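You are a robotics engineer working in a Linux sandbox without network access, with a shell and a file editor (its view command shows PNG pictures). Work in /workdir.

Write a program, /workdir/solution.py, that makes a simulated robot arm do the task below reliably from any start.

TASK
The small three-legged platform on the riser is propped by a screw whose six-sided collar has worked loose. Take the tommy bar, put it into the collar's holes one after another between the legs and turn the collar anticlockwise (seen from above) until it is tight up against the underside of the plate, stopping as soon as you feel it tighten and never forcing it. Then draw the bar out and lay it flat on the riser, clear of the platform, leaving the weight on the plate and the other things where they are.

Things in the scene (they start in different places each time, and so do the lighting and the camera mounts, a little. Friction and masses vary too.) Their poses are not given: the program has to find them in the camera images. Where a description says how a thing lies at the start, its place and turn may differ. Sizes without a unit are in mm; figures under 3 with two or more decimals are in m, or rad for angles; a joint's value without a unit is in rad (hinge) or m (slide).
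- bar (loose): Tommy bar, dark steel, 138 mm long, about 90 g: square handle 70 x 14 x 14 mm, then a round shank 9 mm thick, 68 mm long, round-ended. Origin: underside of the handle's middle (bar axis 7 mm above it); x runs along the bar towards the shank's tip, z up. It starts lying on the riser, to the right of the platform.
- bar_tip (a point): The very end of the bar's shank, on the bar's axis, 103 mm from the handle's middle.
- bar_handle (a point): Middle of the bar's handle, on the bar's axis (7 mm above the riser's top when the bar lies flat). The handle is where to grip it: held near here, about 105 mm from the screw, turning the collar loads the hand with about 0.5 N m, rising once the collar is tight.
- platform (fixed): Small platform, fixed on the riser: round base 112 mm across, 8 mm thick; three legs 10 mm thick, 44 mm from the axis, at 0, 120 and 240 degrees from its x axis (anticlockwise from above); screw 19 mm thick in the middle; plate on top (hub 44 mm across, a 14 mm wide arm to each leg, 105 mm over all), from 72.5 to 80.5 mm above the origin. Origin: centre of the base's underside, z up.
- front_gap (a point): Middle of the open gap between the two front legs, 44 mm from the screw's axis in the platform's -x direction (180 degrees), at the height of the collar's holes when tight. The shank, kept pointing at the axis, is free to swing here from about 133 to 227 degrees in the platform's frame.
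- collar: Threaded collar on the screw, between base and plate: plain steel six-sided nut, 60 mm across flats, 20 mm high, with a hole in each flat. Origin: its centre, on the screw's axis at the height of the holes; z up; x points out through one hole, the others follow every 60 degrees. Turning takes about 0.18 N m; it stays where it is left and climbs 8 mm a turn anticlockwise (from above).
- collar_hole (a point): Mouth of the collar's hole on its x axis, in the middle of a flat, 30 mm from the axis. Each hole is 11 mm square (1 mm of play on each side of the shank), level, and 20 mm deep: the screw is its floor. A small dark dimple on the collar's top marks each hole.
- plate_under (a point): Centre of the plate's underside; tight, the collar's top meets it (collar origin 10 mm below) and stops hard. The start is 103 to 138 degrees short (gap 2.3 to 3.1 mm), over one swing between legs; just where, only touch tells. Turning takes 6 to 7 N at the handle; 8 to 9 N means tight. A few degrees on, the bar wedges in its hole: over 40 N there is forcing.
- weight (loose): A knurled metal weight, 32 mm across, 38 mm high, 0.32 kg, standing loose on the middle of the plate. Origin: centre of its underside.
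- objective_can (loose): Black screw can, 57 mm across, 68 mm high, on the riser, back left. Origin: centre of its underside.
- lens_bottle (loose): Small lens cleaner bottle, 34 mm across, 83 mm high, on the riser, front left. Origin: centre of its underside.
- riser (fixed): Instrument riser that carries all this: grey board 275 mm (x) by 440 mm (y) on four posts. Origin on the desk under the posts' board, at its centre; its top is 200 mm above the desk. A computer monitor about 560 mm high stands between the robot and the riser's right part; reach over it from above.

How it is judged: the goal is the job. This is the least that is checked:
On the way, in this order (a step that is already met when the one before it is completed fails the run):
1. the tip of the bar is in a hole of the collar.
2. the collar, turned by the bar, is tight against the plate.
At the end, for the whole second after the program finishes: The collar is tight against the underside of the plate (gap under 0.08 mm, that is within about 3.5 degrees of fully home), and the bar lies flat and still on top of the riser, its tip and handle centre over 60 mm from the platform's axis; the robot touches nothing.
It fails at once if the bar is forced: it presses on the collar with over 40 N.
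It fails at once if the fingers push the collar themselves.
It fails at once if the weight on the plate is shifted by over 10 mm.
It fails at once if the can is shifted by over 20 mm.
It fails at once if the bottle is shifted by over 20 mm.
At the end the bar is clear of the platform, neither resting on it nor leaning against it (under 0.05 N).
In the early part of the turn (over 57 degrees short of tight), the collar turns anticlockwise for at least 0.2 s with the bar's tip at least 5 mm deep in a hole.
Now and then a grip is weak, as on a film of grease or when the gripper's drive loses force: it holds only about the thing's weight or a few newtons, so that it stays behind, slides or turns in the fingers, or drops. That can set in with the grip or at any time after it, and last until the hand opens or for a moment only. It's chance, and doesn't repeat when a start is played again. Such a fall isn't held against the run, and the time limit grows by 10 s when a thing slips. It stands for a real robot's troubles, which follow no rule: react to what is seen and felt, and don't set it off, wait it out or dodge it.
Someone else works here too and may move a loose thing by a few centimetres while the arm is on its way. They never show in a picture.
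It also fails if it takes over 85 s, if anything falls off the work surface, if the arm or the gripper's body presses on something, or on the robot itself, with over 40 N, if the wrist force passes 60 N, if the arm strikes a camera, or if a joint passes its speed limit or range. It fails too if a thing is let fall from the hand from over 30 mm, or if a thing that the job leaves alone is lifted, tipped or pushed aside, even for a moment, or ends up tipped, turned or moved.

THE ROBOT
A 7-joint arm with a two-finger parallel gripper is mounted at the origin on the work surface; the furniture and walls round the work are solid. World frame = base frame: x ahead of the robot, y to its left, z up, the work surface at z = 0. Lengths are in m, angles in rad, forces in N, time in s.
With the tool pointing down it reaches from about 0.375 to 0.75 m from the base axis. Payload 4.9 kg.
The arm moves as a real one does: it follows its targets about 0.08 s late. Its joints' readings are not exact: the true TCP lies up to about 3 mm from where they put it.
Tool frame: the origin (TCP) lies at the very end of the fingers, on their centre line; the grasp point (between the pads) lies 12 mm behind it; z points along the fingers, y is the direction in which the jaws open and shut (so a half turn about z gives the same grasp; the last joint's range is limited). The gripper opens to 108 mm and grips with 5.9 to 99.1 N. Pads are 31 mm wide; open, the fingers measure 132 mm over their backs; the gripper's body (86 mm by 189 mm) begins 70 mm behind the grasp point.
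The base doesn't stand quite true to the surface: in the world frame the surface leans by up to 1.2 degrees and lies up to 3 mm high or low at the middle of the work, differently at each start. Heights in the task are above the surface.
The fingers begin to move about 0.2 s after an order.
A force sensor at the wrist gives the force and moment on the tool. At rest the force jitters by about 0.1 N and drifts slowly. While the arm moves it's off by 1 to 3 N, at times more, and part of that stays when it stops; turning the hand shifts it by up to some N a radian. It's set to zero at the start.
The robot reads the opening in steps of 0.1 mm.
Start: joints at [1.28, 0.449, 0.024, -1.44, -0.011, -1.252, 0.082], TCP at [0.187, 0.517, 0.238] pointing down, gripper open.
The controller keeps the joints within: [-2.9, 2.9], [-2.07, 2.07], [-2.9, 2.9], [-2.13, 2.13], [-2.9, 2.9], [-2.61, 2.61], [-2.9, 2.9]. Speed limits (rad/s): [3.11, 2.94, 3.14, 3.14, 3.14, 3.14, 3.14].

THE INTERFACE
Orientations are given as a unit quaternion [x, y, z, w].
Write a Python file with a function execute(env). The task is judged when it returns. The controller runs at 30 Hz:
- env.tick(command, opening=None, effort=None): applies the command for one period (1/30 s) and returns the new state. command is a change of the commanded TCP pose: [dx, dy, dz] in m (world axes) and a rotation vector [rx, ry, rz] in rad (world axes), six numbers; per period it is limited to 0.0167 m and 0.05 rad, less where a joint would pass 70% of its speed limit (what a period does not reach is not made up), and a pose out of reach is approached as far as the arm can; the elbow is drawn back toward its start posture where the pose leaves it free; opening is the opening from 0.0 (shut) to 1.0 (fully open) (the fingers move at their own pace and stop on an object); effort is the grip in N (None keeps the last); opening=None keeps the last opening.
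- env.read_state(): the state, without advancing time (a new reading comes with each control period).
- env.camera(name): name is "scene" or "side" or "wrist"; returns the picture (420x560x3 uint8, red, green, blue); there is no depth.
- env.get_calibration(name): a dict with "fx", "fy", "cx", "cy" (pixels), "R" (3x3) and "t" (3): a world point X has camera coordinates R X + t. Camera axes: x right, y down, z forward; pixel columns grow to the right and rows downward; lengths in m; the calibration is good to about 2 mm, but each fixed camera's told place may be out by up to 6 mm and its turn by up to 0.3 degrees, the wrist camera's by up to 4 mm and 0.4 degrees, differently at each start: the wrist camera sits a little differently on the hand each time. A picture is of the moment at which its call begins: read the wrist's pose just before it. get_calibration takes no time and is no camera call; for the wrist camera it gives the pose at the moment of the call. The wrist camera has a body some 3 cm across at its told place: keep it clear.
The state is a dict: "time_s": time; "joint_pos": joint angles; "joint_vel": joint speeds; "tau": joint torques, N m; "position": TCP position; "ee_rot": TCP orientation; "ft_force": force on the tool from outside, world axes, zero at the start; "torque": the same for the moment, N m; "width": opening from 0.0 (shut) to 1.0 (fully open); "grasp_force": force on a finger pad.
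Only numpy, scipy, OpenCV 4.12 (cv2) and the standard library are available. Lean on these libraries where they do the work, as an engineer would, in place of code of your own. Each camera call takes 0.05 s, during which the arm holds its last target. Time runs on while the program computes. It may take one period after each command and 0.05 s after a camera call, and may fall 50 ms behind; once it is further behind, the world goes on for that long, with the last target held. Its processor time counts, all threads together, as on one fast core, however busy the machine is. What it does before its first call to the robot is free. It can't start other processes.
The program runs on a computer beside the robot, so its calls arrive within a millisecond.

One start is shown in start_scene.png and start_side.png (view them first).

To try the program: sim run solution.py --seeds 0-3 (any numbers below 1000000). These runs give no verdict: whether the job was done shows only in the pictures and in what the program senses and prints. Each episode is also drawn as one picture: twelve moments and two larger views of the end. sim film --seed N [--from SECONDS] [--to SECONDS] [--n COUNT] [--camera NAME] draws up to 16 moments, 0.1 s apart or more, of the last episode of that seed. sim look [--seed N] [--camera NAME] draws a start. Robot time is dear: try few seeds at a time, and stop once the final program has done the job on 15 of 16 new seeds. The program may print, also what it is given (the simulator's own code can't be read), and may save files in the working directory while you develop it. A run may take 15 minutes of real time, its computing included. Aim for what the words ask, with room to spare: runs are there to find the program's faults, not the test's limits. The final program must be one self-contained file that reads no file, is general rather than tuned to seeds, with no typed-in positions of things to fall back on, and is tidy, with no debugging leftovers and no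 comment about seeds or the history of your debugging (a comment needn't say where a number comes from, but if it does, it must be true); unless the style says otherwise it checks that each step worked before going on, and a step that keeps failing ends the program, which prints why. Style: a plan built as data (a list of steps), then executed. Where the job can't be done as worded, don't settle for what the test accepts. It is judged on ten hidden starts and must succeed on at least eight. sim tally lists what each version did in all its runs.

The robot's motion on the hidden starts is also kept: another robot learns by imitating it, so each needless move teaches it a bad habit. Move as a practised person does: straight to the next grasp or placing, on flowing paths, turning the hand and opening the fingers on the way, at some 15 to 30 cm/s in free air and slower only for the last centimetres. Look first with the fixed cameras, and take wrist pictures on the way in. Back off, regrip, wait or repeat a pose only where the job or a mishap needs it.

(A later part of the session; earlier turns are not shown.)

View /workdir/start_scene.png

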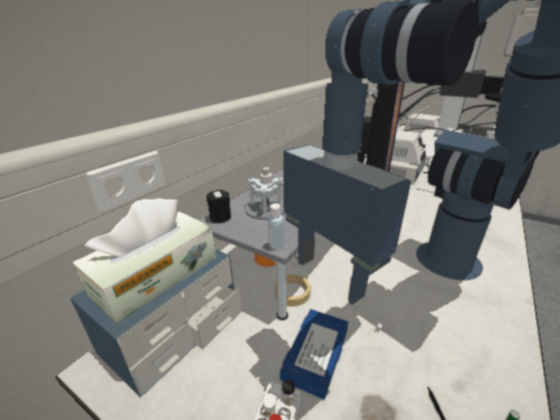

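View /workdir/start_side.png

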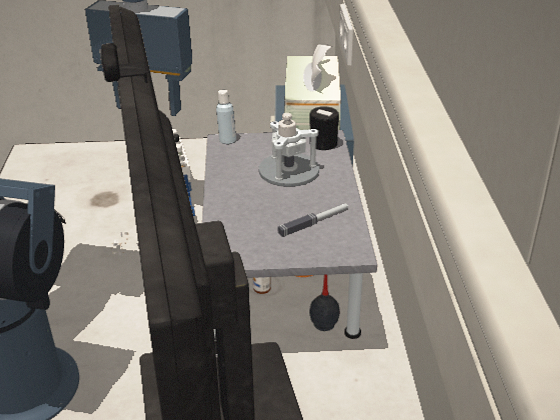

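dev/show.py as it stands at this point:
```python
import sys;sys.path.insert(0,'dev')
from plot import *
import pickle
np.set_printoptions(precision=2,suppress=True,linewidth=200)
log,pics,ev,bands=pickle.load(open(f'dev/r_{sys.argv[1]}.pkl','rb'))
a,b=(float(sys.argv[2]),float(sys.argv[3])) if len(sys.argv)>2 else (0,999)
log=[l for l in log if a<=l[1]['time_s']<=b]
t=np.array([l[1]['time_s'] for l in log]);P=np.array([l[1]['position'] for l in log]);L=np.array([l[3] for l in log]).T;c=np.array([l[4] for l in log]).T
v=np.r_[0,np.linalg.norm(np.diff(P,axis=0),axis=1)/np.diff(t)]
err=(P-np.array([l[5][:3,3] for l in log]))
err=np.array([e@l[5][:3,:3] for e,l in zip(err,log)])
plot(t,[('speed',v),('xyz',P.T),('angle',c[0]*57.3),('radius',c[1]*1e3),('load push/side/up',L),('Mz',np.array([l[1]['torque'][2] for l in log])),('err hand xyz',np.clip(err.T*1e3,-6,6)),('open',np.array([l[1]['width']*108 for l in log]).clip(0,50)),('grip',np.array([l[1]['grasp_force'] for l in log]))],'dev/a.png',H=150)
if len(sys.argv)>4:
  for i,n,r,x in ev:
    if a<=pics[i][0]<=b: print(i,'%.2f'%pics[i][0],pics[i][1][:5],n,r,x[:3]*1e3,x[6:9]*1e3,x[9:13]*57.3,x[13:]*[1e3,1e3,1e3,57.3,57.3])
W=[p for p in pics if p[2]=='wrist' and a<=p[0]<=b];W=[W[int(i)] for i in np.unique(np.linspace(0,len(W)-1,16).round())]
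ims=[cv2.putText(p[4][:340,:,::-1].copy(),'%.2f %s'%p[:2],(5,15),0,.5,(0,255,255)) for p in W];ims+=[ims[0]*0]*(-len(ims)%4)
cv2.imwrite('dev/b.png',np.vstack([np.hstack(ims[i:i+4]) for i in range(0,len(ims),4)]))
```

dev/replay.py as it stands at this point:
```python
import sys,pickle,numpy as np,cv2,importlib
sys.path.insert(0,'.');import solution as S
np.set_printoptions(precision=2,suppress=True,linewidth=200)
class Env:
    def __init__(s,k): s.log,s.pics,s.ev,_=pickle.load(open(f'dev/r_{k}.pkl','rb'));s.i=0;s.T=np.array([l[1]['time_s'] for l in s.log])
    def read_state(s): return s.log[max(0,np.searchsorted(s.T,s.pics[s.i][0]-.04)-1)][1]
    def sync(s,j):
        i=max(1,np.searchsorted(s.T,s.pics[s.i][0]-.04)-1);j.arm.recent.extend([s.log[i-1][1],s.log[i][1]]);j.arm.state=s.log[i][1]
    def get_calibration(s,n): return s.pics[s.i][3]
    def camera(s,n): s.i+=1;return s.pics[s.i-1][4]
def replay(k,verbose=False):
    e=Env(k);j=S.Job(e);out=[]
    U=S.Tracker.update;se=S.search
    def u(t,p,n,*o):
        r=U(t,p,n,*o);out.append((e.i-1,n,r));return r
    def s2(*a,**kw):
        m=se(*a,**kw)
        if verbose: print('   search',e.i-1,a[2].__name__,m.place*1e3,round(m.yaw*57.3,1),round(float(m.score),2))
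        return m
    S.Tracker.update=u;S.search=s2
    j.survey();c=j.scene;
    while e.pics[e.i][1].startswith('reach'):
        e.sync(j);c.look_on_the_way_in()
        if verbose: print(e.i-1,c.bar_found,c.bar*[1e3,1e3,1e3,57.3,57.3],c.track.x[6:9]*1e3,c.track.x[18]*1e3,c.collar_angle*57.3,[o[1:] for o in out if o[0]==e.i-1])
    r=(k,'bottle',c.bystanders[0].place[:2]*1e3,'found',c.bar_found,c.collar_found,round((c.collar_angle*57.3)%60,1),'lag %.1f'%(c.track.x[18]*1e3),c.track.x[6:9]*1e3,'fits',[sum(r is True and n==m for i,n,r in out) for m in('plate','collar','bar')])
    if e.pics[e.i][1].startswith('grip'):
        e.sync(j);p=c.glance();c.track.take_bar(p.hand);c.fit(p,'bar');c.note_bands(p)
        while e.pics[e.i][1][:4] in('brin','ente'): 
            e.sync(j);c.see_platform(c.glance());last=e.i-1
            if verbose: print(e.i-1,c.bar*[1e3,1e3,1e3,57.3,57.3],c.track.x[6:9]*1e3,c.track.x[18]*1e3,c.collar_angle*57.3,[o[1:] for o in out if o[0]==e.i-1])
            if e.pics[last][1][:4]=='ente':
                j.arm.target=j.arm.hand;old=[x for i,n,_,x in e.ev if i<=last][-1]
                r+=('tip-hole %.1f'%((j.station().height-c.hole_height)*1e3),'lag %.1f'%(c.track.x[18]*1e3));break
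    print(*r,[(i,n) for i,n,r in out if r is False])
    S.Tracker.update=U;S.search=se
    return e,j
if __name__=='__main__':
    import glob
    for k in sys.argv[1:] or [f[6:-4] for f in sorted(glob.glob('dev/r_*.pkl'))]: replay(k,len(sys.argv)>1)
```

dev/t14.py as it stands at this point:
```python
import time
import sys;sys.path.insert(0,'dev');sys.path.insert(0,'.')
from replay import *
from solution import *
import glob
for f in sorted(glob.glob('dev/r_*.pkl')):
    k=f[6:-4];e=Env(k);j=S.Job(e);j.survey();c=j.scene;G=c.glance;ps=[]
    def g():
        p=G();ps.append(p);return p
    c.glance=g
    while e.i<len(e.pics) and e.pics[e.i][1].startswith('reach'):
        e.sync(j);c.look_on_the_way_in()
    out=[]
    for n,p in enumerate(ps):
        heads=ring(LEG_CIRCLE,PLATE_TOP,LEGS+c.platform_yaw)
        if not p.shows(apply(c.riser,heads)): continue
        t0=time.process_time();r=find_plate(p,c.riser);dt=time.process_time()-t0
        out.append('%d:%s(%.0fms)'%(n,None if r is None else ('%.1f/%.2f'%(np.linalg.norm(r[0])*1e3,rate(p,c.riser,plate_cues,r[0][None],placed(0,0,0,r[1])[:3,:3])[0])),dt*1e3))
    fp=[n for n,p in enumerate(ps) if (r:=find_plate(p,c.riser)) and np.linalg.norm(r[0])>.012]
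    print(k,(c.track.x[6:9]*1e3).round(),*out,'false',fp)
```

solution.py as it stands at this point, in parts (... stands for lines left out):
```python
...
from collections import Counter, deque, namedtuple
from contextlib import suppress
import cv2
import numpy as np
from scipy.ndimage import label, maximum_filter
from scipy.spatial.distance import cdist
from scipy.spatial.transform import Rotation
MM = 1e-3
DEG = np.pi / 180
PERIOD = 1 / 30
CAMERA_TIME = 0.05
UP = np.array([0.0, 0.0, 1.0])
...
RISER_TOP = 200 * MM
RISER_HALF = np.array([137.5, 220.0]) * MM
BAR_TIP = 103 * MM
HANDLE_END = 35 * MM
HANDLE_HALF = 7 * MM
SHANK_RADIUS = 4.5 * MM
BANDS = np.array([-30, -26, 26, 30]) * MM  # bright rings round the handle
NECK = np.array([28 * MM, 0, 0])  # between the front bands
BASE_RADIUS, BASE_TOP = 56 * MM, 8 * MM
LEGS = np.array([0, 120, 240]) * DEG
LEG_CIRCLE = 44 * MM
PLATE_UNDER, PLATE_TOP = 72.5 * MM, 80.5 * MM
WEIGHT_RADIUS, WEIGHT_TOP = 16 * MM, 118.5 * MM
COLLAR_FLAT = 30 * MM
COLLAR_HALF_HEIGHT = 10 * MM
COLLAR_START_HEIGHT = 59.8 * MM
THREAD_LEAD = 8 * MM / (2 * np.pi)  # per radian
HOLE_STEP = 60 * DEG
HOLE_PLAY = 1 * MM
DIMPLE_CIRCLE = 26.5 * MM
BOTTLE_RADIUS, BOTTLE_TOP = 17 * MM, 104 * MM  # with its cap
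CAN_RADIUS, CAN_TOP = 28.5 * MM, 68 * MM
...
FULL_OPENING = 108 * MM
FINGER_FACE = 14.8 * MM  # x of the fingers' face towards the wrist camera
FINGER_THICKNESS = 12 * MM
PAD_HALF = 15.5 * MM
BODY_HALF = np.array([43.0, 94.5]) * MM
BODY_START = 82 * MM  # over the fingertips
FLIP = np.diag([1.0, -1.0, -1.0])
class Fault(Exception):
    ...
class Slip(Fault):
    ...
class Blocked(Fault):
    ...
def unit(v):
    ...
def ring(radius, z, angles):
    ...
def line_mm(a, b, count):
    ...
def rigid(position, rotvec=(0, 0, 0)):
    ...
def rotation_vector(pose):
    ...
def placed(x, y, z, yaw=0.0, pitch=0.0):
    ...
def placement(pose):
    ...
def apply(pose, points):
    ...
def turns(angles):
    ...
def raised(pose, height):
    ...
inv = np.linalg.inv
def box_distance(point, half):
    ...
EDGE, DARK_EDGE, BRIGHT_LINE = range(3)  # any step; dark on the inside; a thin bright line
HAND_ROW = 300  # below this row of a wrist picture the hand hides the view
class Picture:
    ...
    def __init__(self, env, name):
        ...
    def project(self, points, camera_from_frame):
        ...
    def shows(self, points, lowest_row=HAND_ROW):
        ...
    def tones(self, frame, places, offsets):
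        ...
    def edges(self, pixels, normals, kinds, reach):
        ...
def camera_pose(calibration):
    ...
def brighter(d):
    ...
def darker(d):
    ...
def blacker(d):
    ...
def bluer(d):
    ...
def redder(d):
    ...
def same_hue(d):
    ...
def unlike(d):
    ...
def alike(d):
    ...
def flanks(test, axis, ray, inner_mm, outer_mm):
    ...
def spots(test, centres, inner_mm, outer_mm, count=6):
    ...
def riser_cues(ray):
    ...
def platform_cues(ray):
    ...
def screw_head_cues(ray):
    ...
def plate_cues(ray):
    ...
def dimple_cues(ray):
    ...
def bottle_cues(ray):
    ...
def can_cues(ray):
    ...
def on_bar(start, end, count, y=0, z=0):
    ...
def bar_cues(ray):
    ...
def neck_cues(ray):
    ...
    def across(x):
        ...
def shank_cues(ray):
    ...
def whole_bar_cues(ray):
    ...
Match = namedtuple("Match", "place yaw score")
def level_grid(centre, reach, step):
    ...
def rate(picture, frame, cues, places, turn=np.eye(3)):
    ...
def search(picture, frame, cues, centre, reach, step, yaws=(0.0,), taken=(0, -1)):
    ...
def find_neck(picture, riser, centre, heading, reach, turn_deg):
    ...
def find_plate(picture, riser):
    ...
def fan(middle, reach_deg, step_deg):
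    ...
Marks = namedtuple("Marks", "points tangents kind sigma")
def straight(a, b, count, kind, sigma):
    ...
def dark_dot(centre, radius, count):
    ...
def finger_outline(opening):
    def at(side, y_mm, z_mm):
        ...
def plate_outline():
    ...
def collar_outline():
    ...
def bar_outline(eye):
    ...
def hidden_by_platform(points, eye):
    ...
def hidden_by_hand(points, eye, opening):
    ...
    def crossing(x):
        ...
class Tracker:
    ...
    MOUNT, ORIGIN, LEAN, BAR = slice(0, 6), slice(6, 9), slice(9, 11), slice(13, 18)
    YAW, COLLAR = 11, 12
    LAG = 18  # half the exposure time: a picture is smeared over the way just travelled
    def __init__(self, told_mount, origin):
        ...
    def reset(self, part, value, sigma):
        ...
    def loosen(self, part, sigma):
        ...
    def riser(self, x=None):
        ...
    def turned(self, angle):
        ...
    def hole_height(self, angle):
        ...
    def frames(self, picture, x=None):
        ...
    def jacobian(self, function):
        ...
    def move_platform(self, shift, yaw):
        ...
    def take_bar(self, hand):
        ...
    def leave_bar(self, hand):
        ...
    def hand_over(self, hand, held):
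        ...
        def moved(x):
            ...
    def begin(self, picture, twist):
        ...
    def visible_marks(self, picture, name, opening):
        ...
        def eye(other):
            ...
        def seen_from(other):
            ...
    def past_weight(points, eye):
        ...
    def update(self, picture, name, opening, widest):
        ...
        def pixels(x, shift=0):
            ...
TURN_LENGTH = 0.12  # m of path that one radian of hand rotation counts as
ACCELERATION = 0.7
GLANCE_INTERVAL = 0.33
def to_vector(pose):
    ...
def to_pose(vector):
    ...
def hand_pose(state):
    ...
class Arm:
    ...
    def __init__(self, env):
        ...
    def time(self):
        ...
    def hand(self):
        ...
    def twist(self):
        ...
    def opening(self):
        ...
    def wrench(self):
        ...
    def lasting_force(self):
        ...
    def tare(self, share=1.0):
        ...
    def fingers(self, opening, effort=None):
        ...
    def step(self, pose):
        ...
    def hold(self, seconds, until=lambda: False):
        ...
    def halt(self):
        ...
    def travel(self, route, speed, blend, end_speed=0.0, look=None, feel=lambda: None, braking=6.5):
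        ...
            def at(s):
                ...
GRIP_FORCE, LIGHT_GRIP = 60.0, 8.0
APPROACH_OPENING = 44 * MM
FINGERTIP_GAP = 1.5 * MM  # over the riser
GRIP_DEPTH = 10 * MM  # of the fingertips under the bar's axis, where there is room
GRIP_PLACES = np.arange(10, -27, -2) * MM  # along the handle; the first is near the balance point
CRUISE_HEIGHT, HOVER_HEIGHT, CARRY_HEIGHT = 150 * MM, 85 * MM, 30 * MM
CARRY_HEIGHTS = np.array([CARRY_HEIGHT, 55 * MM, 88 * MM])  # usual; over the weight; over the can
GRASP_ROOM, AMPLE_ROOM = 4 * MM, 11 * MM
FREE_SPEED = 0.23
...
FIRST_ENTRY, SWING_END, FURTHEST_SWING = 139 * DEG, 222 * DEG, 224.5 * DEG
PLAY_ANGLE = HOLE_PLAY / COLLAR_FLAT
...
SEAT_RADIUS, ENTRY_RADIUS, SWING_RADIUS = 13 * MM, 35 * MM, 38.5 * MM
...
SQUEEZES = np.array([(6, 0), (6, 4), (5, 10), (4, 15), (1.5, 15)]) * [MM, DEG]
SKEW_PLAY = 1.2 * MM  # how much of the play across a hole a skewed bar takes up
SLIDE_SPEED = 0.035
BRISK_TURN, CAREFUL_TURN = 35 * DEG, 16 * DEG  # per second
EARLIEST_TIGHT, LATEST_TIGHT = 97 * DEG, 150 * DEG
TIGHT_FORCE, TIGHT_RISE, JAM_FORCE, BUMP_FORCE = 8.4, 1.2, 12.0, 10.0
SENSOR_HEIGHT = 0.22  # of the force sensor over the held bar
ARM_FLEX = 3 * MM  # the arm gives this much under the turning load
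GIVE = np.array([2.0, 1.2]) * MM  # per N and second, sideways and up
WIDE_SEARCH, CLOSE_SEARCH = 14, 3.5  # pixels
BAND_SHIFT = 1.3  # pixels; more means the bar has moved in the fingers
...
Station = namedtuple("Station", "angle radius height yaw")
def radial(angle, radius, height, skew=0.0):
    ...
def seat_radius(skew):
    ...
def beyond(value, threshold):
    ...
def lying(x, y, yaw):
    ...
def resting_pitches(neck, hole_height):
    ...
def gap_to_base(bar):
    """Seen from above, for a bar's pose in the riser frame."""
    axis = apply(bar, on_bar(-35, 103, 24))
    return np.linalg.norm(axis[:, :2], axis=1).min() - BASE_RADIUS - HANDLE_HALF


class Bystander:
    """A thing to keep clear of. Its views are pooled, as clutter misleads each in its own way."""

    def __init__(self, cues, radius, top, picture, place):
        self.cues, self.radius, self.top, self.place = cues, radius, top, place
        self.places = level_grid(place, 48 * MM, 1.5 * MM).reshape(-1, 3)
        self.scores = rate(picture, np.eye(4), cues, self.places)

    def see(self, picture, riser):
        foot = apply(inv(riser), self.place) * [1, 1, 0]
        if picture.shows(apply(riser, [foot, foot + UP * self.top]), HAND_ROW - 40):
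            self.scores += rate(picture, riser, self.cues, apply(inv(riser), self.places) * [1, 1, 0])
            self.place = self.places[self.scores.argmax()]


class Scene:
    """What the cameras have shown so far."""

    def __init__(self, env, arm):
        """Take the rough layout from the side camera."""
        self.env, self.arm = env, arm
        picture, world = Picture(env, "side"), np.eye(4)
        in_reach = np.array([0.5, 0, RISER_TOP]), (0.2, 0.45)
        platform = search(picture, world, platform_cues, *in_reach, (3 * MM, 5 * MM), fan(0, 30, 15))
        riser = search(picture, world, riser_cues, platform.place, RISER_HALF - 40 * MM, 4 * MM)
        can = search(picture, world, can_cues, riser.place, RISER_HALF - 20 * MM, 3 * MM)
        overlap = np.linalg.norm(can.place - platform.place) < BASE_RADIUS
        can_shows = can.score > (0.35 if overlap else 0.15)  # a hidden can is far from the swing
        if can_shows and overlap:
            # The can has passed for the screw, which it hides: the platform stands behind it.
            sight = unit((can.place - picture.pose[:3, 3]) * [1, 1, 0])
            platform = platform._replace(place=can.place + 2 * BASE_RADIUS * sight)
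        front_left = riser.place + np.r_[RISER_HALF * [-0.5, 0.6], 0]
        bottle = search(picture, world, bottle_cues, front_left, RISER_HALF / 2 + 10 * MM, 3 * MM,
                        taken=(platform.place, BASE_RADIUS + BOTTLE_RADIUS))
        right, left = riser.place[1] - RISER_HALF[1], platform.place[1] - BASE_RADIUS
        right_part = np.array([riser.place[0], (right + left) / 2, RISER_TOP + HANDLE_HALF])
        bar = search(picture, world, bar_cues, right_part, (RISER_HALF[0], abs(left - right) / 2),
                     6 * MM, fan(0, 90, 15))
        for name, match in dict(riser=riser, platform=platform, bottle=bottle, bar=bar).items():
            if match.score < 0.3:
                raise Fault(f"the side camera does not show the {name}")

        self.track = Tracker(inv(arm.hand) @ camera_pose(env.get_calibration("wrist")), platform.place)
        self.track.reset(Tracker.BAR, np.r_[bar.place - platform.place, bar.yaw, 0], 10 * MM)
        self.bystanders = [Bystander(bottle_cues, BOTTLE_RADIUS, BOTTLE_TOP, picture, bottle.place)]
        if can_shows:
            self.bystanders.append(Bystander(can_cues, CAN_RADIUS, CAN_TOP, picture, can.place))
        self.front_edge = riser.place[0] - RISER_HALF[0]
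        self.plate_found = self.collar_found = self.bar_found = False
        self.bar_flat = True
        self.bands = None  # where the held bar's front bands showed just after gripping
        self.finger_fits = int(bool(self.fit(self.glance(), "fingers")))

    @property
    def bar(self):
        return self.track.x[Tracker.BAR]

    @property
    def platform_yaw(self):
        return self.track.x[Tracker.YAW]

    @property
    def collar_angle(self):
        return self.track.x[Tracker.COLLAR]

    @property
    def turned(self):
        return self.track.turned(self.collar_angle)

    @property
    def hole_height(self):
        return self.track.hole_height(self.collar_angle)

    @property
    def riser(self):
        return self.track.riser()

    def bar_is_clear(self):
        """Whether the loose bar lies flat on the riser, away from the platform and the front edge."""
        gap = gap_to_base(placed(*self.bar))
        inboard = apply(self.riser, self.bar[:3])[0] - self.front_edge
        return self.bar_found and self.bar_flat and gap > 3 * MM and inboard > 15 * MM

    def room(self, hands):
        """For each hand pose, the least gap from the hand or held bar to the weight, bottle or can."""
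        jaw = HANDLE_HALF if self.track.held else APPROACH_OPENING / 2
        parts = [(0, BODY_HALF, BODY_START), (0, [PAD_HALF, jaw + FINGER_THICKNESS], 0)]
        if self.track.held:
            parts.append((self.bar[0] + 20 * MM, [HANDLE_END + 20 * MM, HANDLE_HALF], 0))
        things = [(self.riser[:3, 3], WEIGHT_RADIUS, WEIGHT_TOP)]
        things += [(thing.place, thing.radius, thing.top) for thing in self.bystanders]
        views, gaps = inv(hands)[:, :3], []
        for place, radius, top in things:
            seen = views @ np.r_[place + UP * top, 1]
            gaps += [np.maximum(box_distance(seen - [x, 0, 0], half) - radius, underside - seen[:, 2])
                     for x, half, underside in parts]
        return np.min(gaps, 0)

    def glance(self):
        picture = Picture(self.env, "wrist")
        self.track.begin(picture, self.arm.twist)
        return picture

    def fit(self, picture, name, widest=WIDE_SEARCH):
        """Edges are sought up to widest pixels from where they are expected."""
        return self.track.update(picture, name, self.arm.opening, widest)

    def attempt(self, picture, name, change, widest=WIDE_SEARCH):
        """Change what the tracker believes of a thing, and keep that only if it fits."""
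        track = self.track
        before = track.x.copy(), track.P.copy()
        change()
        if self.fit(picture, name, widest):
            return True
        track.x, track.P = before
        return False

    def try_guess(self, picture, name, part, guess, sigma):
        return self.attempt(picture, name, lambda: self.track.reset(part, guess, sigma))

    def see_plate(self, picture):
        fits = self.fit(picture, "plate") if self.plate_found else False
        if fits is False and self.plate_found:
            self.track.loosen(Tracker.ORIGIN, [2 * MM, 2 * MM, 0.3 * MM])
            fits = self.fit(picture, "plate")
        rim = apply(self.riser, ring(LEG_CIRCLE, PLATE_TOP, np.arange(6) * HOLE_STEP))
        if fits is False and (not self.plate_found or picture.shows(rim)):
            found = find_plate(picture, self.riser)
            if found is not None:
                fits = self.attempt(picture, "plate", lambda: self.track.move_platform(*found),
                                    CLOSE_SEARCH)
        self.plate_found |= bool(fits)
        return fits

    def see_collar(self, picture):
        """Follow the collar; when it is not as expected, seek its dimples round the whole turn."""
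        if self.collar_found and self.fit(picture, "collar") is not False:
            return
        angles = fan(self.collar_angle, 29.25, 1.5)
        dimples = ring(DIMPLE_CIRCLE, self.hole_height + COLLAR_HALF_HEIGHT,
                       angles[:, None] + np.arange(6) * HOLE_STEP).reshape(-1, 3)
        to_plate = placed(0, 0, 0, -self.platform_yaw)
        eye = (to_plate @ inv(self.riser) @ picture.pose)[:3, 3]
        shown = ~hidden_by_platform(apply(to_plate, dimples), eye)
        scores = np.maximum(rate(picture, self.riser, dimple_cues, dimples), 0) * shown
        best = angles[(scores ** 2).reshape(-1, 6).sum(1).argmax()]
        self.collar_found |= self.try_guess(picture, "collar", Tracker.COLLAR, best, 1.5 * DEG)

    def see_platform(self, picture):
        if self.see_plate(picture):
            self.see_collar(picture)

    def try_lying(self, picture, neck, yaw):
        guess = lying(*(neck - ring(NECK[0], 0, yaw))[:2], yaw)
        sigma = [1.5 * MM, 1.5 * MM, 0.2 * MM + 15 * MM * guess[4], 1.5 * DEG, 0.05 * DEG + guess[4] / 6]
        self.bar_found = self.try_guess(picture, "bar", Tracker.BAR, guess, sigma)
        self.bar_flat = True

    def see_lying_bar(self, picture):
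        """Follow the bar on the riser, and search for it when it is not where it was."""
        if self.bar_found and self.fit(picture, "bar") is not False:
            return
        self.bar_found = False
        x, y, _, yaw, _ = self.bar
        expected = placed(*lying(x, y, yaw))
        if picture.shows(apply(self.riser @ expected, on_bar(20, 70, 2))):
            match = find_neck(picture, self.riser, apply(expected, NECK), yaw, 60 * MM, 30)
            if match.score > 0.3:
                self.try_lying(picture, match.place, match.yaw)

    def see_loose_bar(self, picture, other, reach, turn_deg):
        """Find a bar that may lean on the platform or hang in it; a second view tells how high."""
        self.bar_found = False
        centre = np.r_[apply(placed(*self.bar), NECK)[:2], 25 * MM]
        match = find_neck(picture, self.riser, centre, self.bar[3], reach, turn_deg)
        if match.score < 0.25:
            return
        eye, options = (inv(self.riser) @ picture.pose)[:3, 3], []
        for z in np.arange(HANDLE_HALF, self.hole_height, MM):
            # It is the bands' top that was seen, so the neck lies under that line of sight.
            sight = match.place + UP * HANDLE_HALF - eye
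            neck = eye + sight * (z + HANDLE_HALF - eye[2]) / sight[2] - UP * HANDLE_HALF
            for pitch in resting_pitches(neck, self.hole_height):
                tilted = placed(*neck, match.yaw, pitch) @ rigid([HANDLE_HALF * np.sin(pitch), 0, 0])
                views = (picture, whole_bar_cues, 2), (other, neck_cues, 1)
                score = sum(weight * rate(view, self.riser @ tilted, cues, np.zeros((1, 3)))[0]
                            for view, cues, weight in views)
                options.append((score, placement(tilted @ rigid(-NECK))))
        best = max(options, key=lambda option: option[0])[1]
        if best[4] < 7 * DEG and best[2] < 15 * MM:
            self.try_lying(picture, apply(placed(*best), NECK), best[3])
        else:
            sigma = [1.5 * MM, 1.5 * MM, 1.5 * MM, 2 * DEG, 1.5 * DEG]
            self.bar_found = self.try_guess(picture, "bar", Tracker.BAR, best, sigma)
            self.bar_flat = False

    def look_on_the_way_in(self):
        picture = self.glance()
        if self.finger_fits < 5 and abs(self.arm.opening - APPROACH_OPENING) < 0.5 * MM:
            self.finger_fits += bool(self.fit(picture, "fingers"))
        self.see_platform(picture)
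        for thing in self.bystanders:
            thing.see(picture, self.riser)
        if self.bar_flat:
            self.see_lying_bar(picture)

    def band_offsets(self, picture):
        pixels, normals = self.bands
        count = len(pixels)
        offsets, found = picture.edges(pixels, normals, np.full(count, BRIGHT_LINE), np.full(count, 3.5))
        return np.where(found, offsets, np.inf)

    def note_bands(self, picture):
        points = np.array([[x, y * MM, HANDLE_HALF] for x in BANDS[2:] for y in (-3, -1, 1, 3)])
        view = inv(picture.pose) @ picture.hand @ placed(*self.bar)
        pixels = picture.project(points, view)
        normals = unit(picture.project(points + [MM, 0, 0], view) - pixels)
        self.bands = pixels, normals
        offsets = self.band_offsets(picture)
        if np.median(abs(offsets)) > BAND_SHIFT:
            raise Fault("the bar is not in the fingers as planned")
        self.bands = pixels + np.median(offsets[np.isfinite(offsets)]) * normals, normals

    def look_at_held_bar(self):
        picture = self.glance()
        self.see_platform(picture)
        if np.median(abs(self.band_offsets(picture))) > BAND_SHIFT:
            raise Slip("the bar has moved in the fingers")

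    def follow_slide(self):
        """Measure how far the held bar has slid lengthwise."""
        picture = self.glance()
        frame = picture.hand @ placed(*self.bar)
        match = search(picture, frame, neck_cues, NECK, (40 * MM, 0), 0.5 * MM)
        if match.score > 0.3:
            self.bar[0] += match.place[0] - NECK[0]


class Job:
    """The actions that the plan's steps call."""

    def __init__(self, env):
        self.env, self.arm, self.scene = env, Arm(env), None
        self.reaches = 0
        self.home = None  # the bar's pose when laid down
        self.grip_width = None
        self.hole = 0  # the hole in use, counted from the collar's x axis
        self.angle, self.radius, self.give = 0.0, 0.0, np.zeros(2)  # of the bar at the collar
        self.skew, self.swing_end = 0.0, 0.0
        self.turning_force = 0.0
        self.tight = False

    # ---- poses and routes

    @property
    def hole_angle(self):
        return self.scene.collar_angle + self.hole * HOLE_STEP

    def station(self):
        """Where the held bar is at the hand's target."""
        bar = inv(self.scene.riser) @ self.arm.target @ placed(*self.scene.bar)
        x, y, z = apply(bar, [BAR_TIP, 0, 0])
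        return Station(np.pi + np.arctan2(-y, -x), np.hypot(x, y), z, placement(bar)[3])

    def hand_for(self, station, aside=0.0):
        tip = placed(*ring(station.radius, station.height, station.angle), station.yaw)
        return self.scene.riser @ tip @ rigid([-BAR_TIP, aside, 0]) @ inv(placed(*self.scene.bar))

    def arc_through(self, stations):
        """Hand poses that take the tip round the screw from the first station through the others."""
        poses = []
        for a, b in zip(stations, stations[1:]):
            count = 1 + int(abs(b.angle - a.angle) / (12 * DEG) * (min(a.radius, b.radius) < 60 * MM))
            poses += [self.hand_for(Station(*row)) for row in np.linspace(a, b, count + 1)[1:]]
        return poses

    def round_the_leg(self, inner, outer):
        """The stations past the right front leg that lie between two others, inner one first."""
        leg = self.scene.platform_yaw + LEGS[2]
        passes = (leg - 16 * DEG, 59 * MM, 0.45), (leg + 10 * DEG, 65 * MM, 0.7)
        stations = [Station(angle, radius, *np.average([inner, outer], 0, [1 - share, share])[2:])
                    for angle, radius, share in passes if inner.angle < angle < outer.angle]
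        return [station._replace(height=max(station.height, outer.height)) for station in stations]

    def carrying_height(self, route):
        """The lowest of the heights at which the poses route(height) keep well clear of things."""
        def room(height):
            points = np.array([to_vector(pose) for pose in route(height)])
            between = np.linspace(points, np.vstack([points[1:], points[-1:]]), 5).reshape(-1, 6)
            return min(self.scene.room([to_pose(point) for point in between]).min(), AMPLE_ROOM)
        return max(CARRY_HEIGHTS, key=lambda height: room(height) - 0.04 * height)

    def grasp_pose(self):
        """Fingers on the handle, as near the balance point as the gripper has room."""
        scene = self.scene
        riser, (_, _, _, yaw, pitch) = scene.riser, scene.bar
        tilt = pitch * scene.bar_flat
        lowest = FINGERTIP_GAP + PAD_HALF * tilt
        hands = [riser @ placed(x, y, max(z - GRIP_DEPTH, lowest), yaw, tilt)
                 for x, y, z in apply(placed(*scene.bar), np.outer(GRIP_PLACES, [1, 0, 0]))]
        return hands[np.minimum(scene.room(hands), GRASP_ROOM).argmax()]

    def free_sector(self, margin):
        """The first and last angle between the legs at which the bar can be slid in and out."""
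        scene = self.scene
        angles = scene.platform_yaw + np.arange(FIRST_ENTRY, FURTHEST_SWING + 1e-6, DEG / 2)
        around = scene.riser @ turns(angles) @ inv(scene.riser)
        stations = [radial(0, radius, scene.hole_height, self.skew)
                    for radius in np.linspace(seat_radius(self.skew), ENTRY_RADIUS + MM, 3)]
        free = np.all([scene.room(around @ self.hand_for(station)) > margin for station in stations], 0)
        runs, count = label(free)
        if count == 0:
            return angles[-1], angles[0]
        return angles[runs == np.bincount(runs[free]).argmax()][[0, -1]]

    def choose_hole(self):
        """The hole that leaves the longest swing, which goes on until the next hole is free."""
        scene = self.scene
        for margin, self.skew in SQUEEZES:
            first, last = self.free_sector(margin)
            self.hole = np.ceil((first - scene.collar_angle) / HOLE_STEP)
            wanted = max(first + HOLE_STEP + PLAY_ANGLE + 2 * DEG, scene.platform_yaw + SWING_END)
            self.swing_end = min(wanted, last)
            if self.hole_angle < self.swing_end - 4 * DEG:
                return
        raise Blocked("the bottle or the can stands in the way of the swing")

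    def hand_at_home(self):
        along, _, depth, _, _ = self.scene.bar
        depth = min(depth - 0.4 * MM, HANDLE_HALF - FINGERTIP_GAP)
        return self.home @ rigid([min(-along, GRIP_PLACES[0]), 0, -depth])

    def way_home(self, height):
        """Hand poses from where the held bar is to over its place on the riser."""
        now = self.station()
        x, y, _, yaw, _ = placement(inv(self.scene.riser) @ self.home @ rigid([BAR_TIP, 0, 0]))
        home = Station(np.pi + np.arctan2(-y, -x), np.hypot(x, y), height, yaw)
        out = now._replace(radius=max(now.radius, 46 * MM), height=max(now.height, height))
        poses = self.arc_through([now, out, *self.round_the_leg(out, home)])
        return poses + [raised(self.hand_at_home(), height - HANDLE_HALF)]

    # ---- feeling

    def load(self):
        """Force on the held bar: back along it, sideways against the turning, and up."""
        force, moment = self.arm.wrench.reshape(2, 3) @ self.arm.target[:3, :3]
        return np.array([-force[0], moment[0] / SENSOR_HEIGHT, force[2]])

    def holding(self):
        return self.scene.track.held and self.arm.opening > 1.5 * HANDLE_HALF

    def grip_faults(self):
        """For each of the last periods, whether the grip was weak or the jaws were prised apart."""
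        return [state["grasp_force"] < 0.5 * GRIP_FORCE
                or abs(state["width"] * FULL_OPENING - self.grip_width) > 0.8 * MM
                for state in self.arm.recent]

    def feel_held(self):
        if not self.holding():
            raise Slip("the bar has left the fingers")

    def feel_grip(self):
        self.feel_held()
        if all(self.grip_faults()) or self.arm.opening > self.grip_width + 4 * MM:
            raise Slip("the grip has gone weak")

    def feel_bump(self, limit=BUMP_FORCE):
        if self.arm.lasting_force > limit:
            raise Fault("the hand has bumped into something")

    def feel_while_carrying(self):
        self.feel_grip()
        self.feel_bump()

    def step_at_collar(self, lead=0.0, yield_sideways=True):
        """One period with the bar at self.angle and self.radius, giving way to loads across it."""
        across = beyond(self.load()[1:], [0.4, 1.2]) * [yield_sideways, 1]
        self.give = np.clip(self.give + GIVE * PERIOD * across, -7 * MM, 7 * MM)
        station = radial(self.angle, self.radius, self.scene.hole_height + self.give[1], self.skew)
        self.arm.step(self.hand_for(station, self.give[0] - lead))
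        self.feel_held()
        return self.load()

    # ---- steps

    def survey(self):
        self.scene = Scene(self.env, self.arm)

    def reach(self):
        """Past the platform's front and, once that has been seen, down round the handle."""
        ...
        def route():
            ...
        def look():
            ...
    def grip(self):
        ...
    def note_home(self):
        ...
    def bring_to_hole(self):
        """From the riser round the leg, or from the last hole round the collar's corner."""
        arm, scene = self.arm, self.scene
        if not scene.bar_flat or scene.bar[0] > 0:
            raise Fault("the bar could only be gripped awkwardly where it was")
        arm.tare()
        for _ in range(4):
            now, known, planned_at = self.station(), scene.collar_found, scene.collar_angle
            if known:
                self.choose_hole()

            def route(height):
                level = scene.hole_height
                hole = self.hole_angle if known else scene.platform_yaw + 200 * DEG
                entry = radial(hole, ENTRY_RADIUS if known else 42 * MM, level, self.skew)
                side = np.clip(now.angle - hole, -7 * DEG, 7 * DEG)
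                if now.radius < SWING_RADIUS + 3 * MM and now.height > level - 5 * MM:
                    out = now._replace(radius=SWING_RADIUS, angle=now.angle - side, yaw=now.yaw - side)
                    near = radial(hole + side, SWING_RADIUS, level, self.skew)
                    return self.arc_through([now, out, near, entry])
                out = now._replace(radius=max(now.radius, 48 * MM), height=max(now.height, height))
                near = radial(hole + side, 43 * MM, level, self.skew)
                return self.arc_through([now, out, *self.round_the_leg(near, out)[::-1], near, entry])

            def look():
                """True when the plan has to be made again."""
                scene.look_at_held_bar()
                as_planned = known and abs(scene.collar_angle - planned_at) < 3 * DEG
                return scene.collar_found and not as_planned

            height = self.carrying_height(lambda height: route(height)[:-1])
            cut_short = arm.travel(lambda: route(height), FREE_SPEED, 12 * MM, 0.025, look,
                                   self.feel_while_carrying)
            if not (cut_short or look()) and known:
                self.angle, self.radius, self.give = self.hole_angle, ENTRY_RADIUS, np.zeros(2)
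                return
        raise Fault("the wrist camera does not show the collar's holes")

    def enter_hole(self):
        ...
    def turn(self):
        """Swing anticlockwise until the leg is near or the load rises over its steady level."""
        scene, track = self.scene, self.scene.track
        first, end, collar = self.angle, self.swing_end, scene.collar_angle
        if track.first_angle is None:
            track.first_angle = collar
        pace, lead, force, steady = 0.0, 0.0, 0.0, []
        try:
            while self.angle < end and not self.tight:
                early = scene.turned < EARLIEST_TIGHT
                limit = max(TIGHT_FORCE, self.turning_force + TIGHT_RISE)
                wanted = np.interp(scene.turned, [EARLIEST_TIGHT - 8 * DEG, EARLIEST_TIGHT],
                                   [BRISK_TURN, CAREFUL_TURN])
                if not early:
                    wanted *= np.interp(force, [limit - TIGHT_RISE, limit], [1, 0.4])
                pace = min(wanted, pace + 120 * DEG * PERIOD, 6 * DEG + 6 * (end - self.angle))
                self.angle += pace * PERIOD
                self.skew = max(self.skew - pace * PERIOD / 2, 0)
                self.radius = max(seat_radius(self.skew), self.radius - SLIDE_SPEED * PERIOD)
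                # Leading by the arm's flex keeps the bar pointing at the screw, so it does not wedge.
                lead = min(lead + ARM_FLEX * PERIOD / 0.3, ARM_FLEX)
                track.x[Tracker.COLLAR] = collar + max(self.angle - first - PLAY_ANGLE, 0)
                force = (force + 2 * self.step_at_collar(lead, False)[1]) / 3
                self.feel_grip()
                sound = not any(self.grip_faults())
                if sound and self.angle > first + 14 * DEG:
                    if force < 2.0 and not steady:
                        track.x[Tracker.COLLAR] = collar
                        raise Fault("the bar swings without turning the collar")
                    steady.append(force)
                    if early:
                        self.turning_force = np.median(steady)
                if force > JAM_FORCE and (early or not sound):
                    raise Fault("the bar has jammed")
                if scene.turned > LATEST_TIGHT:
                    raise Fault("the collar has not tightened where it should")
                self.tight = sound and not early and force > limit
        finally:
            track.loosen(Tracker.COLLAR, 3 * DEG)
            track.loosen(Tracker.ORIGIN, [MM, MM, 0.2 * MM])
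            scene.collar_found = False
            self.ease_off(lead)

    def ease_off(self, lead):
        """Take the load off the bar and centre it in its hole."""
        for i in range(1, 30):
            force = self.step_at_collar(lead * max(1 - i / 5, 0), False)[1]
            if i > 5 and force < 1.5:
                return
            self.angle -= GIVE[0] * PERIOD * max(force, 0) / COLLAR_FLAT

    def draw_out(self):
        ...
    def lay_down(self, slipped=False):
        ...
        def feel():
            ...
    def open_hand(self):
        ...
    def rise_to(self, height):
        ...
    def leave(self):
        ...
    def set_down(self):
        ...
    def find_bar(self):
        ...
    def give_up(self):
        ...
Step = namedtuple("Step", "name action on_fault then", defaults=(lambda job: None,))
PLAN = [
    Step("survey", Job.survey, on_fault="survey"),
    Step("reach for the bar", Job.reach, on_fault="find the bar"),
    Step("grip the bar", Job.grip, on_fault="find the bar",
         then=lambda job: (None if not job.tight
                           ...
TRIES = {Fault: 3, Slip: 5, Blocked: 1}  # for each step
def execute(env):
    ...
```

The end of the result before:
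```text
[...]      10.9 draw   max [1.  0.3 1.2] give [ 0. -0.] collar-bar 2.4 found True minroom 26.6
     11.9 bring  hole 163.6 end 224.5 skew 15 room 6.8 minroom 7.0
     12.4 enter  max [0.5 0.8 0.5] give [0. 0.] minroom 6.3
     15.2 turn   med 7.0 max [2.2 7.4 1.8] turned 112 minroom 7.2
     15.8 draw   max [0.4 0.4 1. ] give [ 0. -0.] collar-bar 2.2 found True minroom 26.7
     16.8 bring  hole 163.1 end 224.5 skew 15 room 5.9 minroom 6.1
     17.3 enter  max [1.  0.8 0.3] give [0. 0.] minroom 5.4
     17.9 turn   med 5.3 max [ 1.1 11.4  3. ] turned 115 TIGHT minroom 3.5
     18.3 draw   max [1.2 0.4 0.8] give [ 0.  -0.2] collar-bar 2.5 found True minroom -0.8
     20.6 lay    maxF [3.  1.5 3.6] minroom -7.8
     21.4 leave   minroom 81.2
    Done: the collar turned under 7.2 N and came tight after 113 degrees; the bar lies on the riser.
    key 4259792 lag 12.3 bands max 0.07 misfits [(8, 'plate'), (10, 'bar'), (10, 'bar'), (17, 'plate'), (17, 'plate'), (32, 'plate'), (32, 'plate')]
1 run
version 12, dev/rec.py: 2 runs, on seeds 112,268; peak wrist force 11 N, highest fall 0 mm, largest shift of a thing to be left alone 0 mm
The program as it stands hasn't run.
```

```bash
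cd /workdir && python3 - <<'E'
s=open('solution.py').read()
def rep(a,b,n=1):
    global s
    assert s.count(a)==n,(a,s.count(a))
    s=s.replace(a,b)
rep('''                self.angle += pace * PERIOD
                self.skew = max(self.skew - pace * PERIOD / 2, 0)
                self.radius = max(seat_radius(self.skew), self.radius - SLIDE_SPEED * PERIOD)
''','''                self.swing_by(pace * PERIOD)
''')
rep('''            self.angle -= GIVE[0] * PERIOD * max(force, 0) / COLLAR_FLAT
''','''            self.swing_by(-GIVE[0] * PERIOD * max(force, 0) / COLLAR_FLAT)
''')
rep('''    # ---- steps
''','''    def swing_by(self, change):
        """A skewed bar straightens and goes deeper as it leaves the angle at which it entered."""
        angle, skew = self.entry
        self.angle = max(self.angle + change, angle)
        self.skew = max(skew - (self.angle - angle) / 2, 0)
        self.radius += np.clip(seat_radius(self.skew) - self.radius, *SLIDE_SPEED * PERIOD * np.r_[-1, 1])

    # ---- steps
'''.replace("np.clip(seat_radius(self.skew) - self.radius, *SLIDE_SPEED * PERIOD * np.r_[-1, 1])","np.clip(seat_radius(self.skew) - self.radius, -slide, slide)").replace("        self.radius += np.clip","        slide = SLIDE_SPEED * PERIOD\n        self.radius += np.clip"))
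rep('''        self.skew, self.swing_end = 0.0, 0.0
''','''        self.skew, self.swing_end = 0.0, 0.0
        self.entry = None  # angle and skew at which the bar went into the hole
''')
rep('''                self.angle, self.radius, self.give = self.hole_angle, ENTRY_RADIUS, np.zeros(2)
''','''                self.angle, self.radius, self.give = self.hole_angle, ENTRY_RADIUS, np.zeros(2)
                self.entry = self.angle, self.skew
''')
rep('''        self.bar_found = False
        x, y, _, yaw, _ = self.bar
''','''        was_found, self.bar_found = self.bar_found, False
        x, y, _, yaw, _ = self.bar
''')
rep('''                self.try_lying(picture, match.place, match.yaw)
''','''                self.try_lying(picture, match.place, match.yaw)
                # A picture too smeared to fit can still show that the bar has stayed put.
                shift = np.linalg.norm(match.place - apply(expected, NECK))
                self.bar_found |= was_found and shift < 5 * MM and abs(match.yaw - yaw) < 5 * DEG
''')
open('solution.py','w').write(s)
p=open('dev/replay.py').read().replace("while e.pics[e.i][1][:4]","while e.i<len(e.pics) and e.pics[e.i][1][:4]").replace("while e.pics[e.i][1].startswith","while e.i<len(e.pics) and e.pics[e.i][1].startswith").replace("if e.pics[e.i][1].startswith('grip')","if e.i<len(e.pics) and e.pics[e.i][1].startswith('grip')");open('dev/replay.py','w').write(p)
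E
python3 dev/replay.py 4259792 | grep -v neck_cues | cut -c1-190;  python3 dev/replay.py | cut -c1-190; python3 dev/show.py 4259792 2 3.6
```

View /workdir/dev/b.png

```text
   search 0 platform_cues [492. 320. 200.] 0.0 0.58
   search 0 riser_cues [426.5 248.  200. ] 0.0 0.54
   search 0 can_cues [387. 378. 200.] 0.0 0.74
   search 0 bottle_cues [342. 437. 200.] 0.0 0.58
   search 0 bar_cues [409. 124. 207.] 30.0 0.71
2 False [ -83. -196.    7.   30.    0.] [492. 320. 200.] 5.0 0.0 []
3 False [ -83. -196.    7.   30.    0.] [492. 320. 200.] 5.0 0.0 []
4 False [ -83. -196.    7.   30.    0.] [492. 320. 200.] 4.999999995137226 0.0 [('fingers', True)]
5 False [ -83. -196.    7.   30.    0.] [492. 320. 200.] 4.999999974336259 0.0 [('fingers', True)]
   search 6 shank_cues [-0.5 -1.   0. ] -4.0 0.6
   search 6 shank_cues [ 0.5 -5.   0. ] 2.0 0.54
   search 6 shank_cues [0.5 0.  0. ] -14.0 0.6
6 True [ -80.71 -177.95    7.     16.51    0.  ] [499.39 310.67 202.37] 4.4127540169464945 -4.50427709411206 [('fingers', True), ('plate', True), ('collar', True), ('bar', True)]
7 True [ -80.57 -177.8     7.     16.99   -0.  ] [498.49 311.59 202.55] 8.599144735926474 -4.491804361393521 [('fingers', True), ('plate', True), ('collar', None), ('bar', True)]
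8 True [ -79.87 -178.9     6.98   16.51   -0.  ] [497.   312.14 202.56] 12.401186925309922 -4.570894932157239 [('plate', False), ('plate', True), ('collar', True), ('bar', True)]
9 True [ -79.94 -179.38    6.98   16.91   -0.  ] [496.71 312.   202.22] 12.336597699874353 -4.606144071686984 [('plate', True), ('collar', True), ('bar', True)]
   search 10 shank_cues [0. 0. 0.] 2.0 0.66
   search 10 shank_cues [ 0. -1.  0.] -6.0 0.66
   search 10 shank_cues [0. 0. 0.] 12.0 0.66
10 True [ -79.94 -179.38    6.98   16.91   -0.  ] [496.71 312.   202.22] 12.336597699874353 -4.606144071686984 [('plate', None), ('bar', False), ('bar', False)]
4259792 bottle [354.  435.5] found True True 55.4 lag 12.3 [496.71 312.   202.22] fits [4, 3, 4] [(8, 'plate'), (10, 'bar'), (10, 'bar')]
4149349 bottle [343.5 403.5] found True True 46.0 lag 1.2 [475.77 257.57 205.9 ] fits [4, 4, 5] []
4215090 bottle [372.5 387. ] found True True 48.8 lag 5.0 [504.42 261.38 202.55] fits [3, 3, 4] []
4234253 bottle [364. 406.] found True True 47.0 lag 3.4 [490.16 349.45 200.73] fits [3, 3, 5] []
4247135 bottle [332.5 415. ] found True True 20.5 lag 0.5 [493.42 253.   202.44] fits [4, 4, 5] tip-hole -0.3 lag 0.5 []
4259792 bottle [354.  435.5] found True True 55.4 lag 12.3 [496.71 312.   202.22] fits [4, 3, 4] [(8, 'plate'), (10, 'bar'), (10, 'bar')]
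4291396 bottle [325. 432.] found True True 18.8 lag 3.7 [498.16 298.57 206.01] fits [3, 3, 5] tip-hole 0.7 lag 1.7 []
4305810 bottle [342. 440.] found True True 7.3 lag 8.5 [437.56 273.14 200.49] fits [4, 4, 5] [(12, 'plate')]
4307066 bottle [373. 435.] found True True 4.3 lag 0.5 [469.25 211.82 204.19] fits [4, 4, 4] tip-hole -0.0 lag 0.6 []
4308590 bottle [387.  414.5] found True True 55.0 lag 3.4 [488.63 312.22 205.62] fits [3, 3, 5] tip-hole 0.3 lag 1.3 []
4310452 bottle [348.5 408. ] found True True 34.1 lag 3.6 [443.41 267.01 202.18] fits [4, 4, 5] tip-hole 0.5 lag 5.1 [(8, 'bar'), (13, 'plate'), (13, 'plate')]
4341428 bottle [343.5 447. ] found True True 14.5 lag -0.2 [462.4  232.54 202.76] fits [5, 5, 5] []
4342812 bottle [355.  386.5] found True True 23.1 lag 9.4 [503.88 357.64 203.85] fits [3, 3, 4] tip-hole 0.5 lag 8.8 []
4358156 bottle [364.5 417.5] found True True 28.7 lag 2.7 [439.29 223.97 202.07] fits [3, 3, 4] tip-hole 1.4 lag 4.3 [(7, 'bar')]
4379525 bottle [365.  438.5] found True True 8.8 lag 1.4 [453.95 326.94 204.26] fits [3, 3, 5] tip-hole 0.8 lag 0.7 []
4392474 bottle [352. 414.] found True True 58.8 lag 0.7 [465.27 251.95 204.56] fits [3, 3, 5] tip-hole 0.3 lag 0.7 []
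4410369 bottle [341. 413.] found True True 59.6 lag 2.4 [496.94 310.45 202.46] fits [3, 3, 5] tip-hole 0.5 lag 1.0 []
4419552 bottle [337.5 398.5] found True True 47.8 lag 12.7 [485.9  320.96 199.69] fits [4, 2, 5] tip-hole 0.4 lag 12.8 [(6, 'collar'), (8, 'plate')]
4422867 bottle [346. 452.] found True True 16.8 lag 3.1 [491.69 244.5  205.99] fits [3, 3, 4] tip-hole 0.2 lag 0.8 []
4423507 bottle [362. 425.] found True True 57.7 lag 5.7 [458.02 315.69 202.23] fits [4, 3, 4] tip-hole 1.2 lag 4.9 []
4437815 bottle [328.5 439. ] found True True 49.4 lag 7.0 [484.52 321.68 202.89] fits [3, 3, 5] tip-hole -0.0 lag 4.8 [(8, 'bar')]
4452701 bottle [391. 407.] found True False 0.0 lag 12.8 [483.23 329.85 200.91] fits [4, 0, 5] tip-hole 0.2 lag 13.3 [(9, 'plate')]
```

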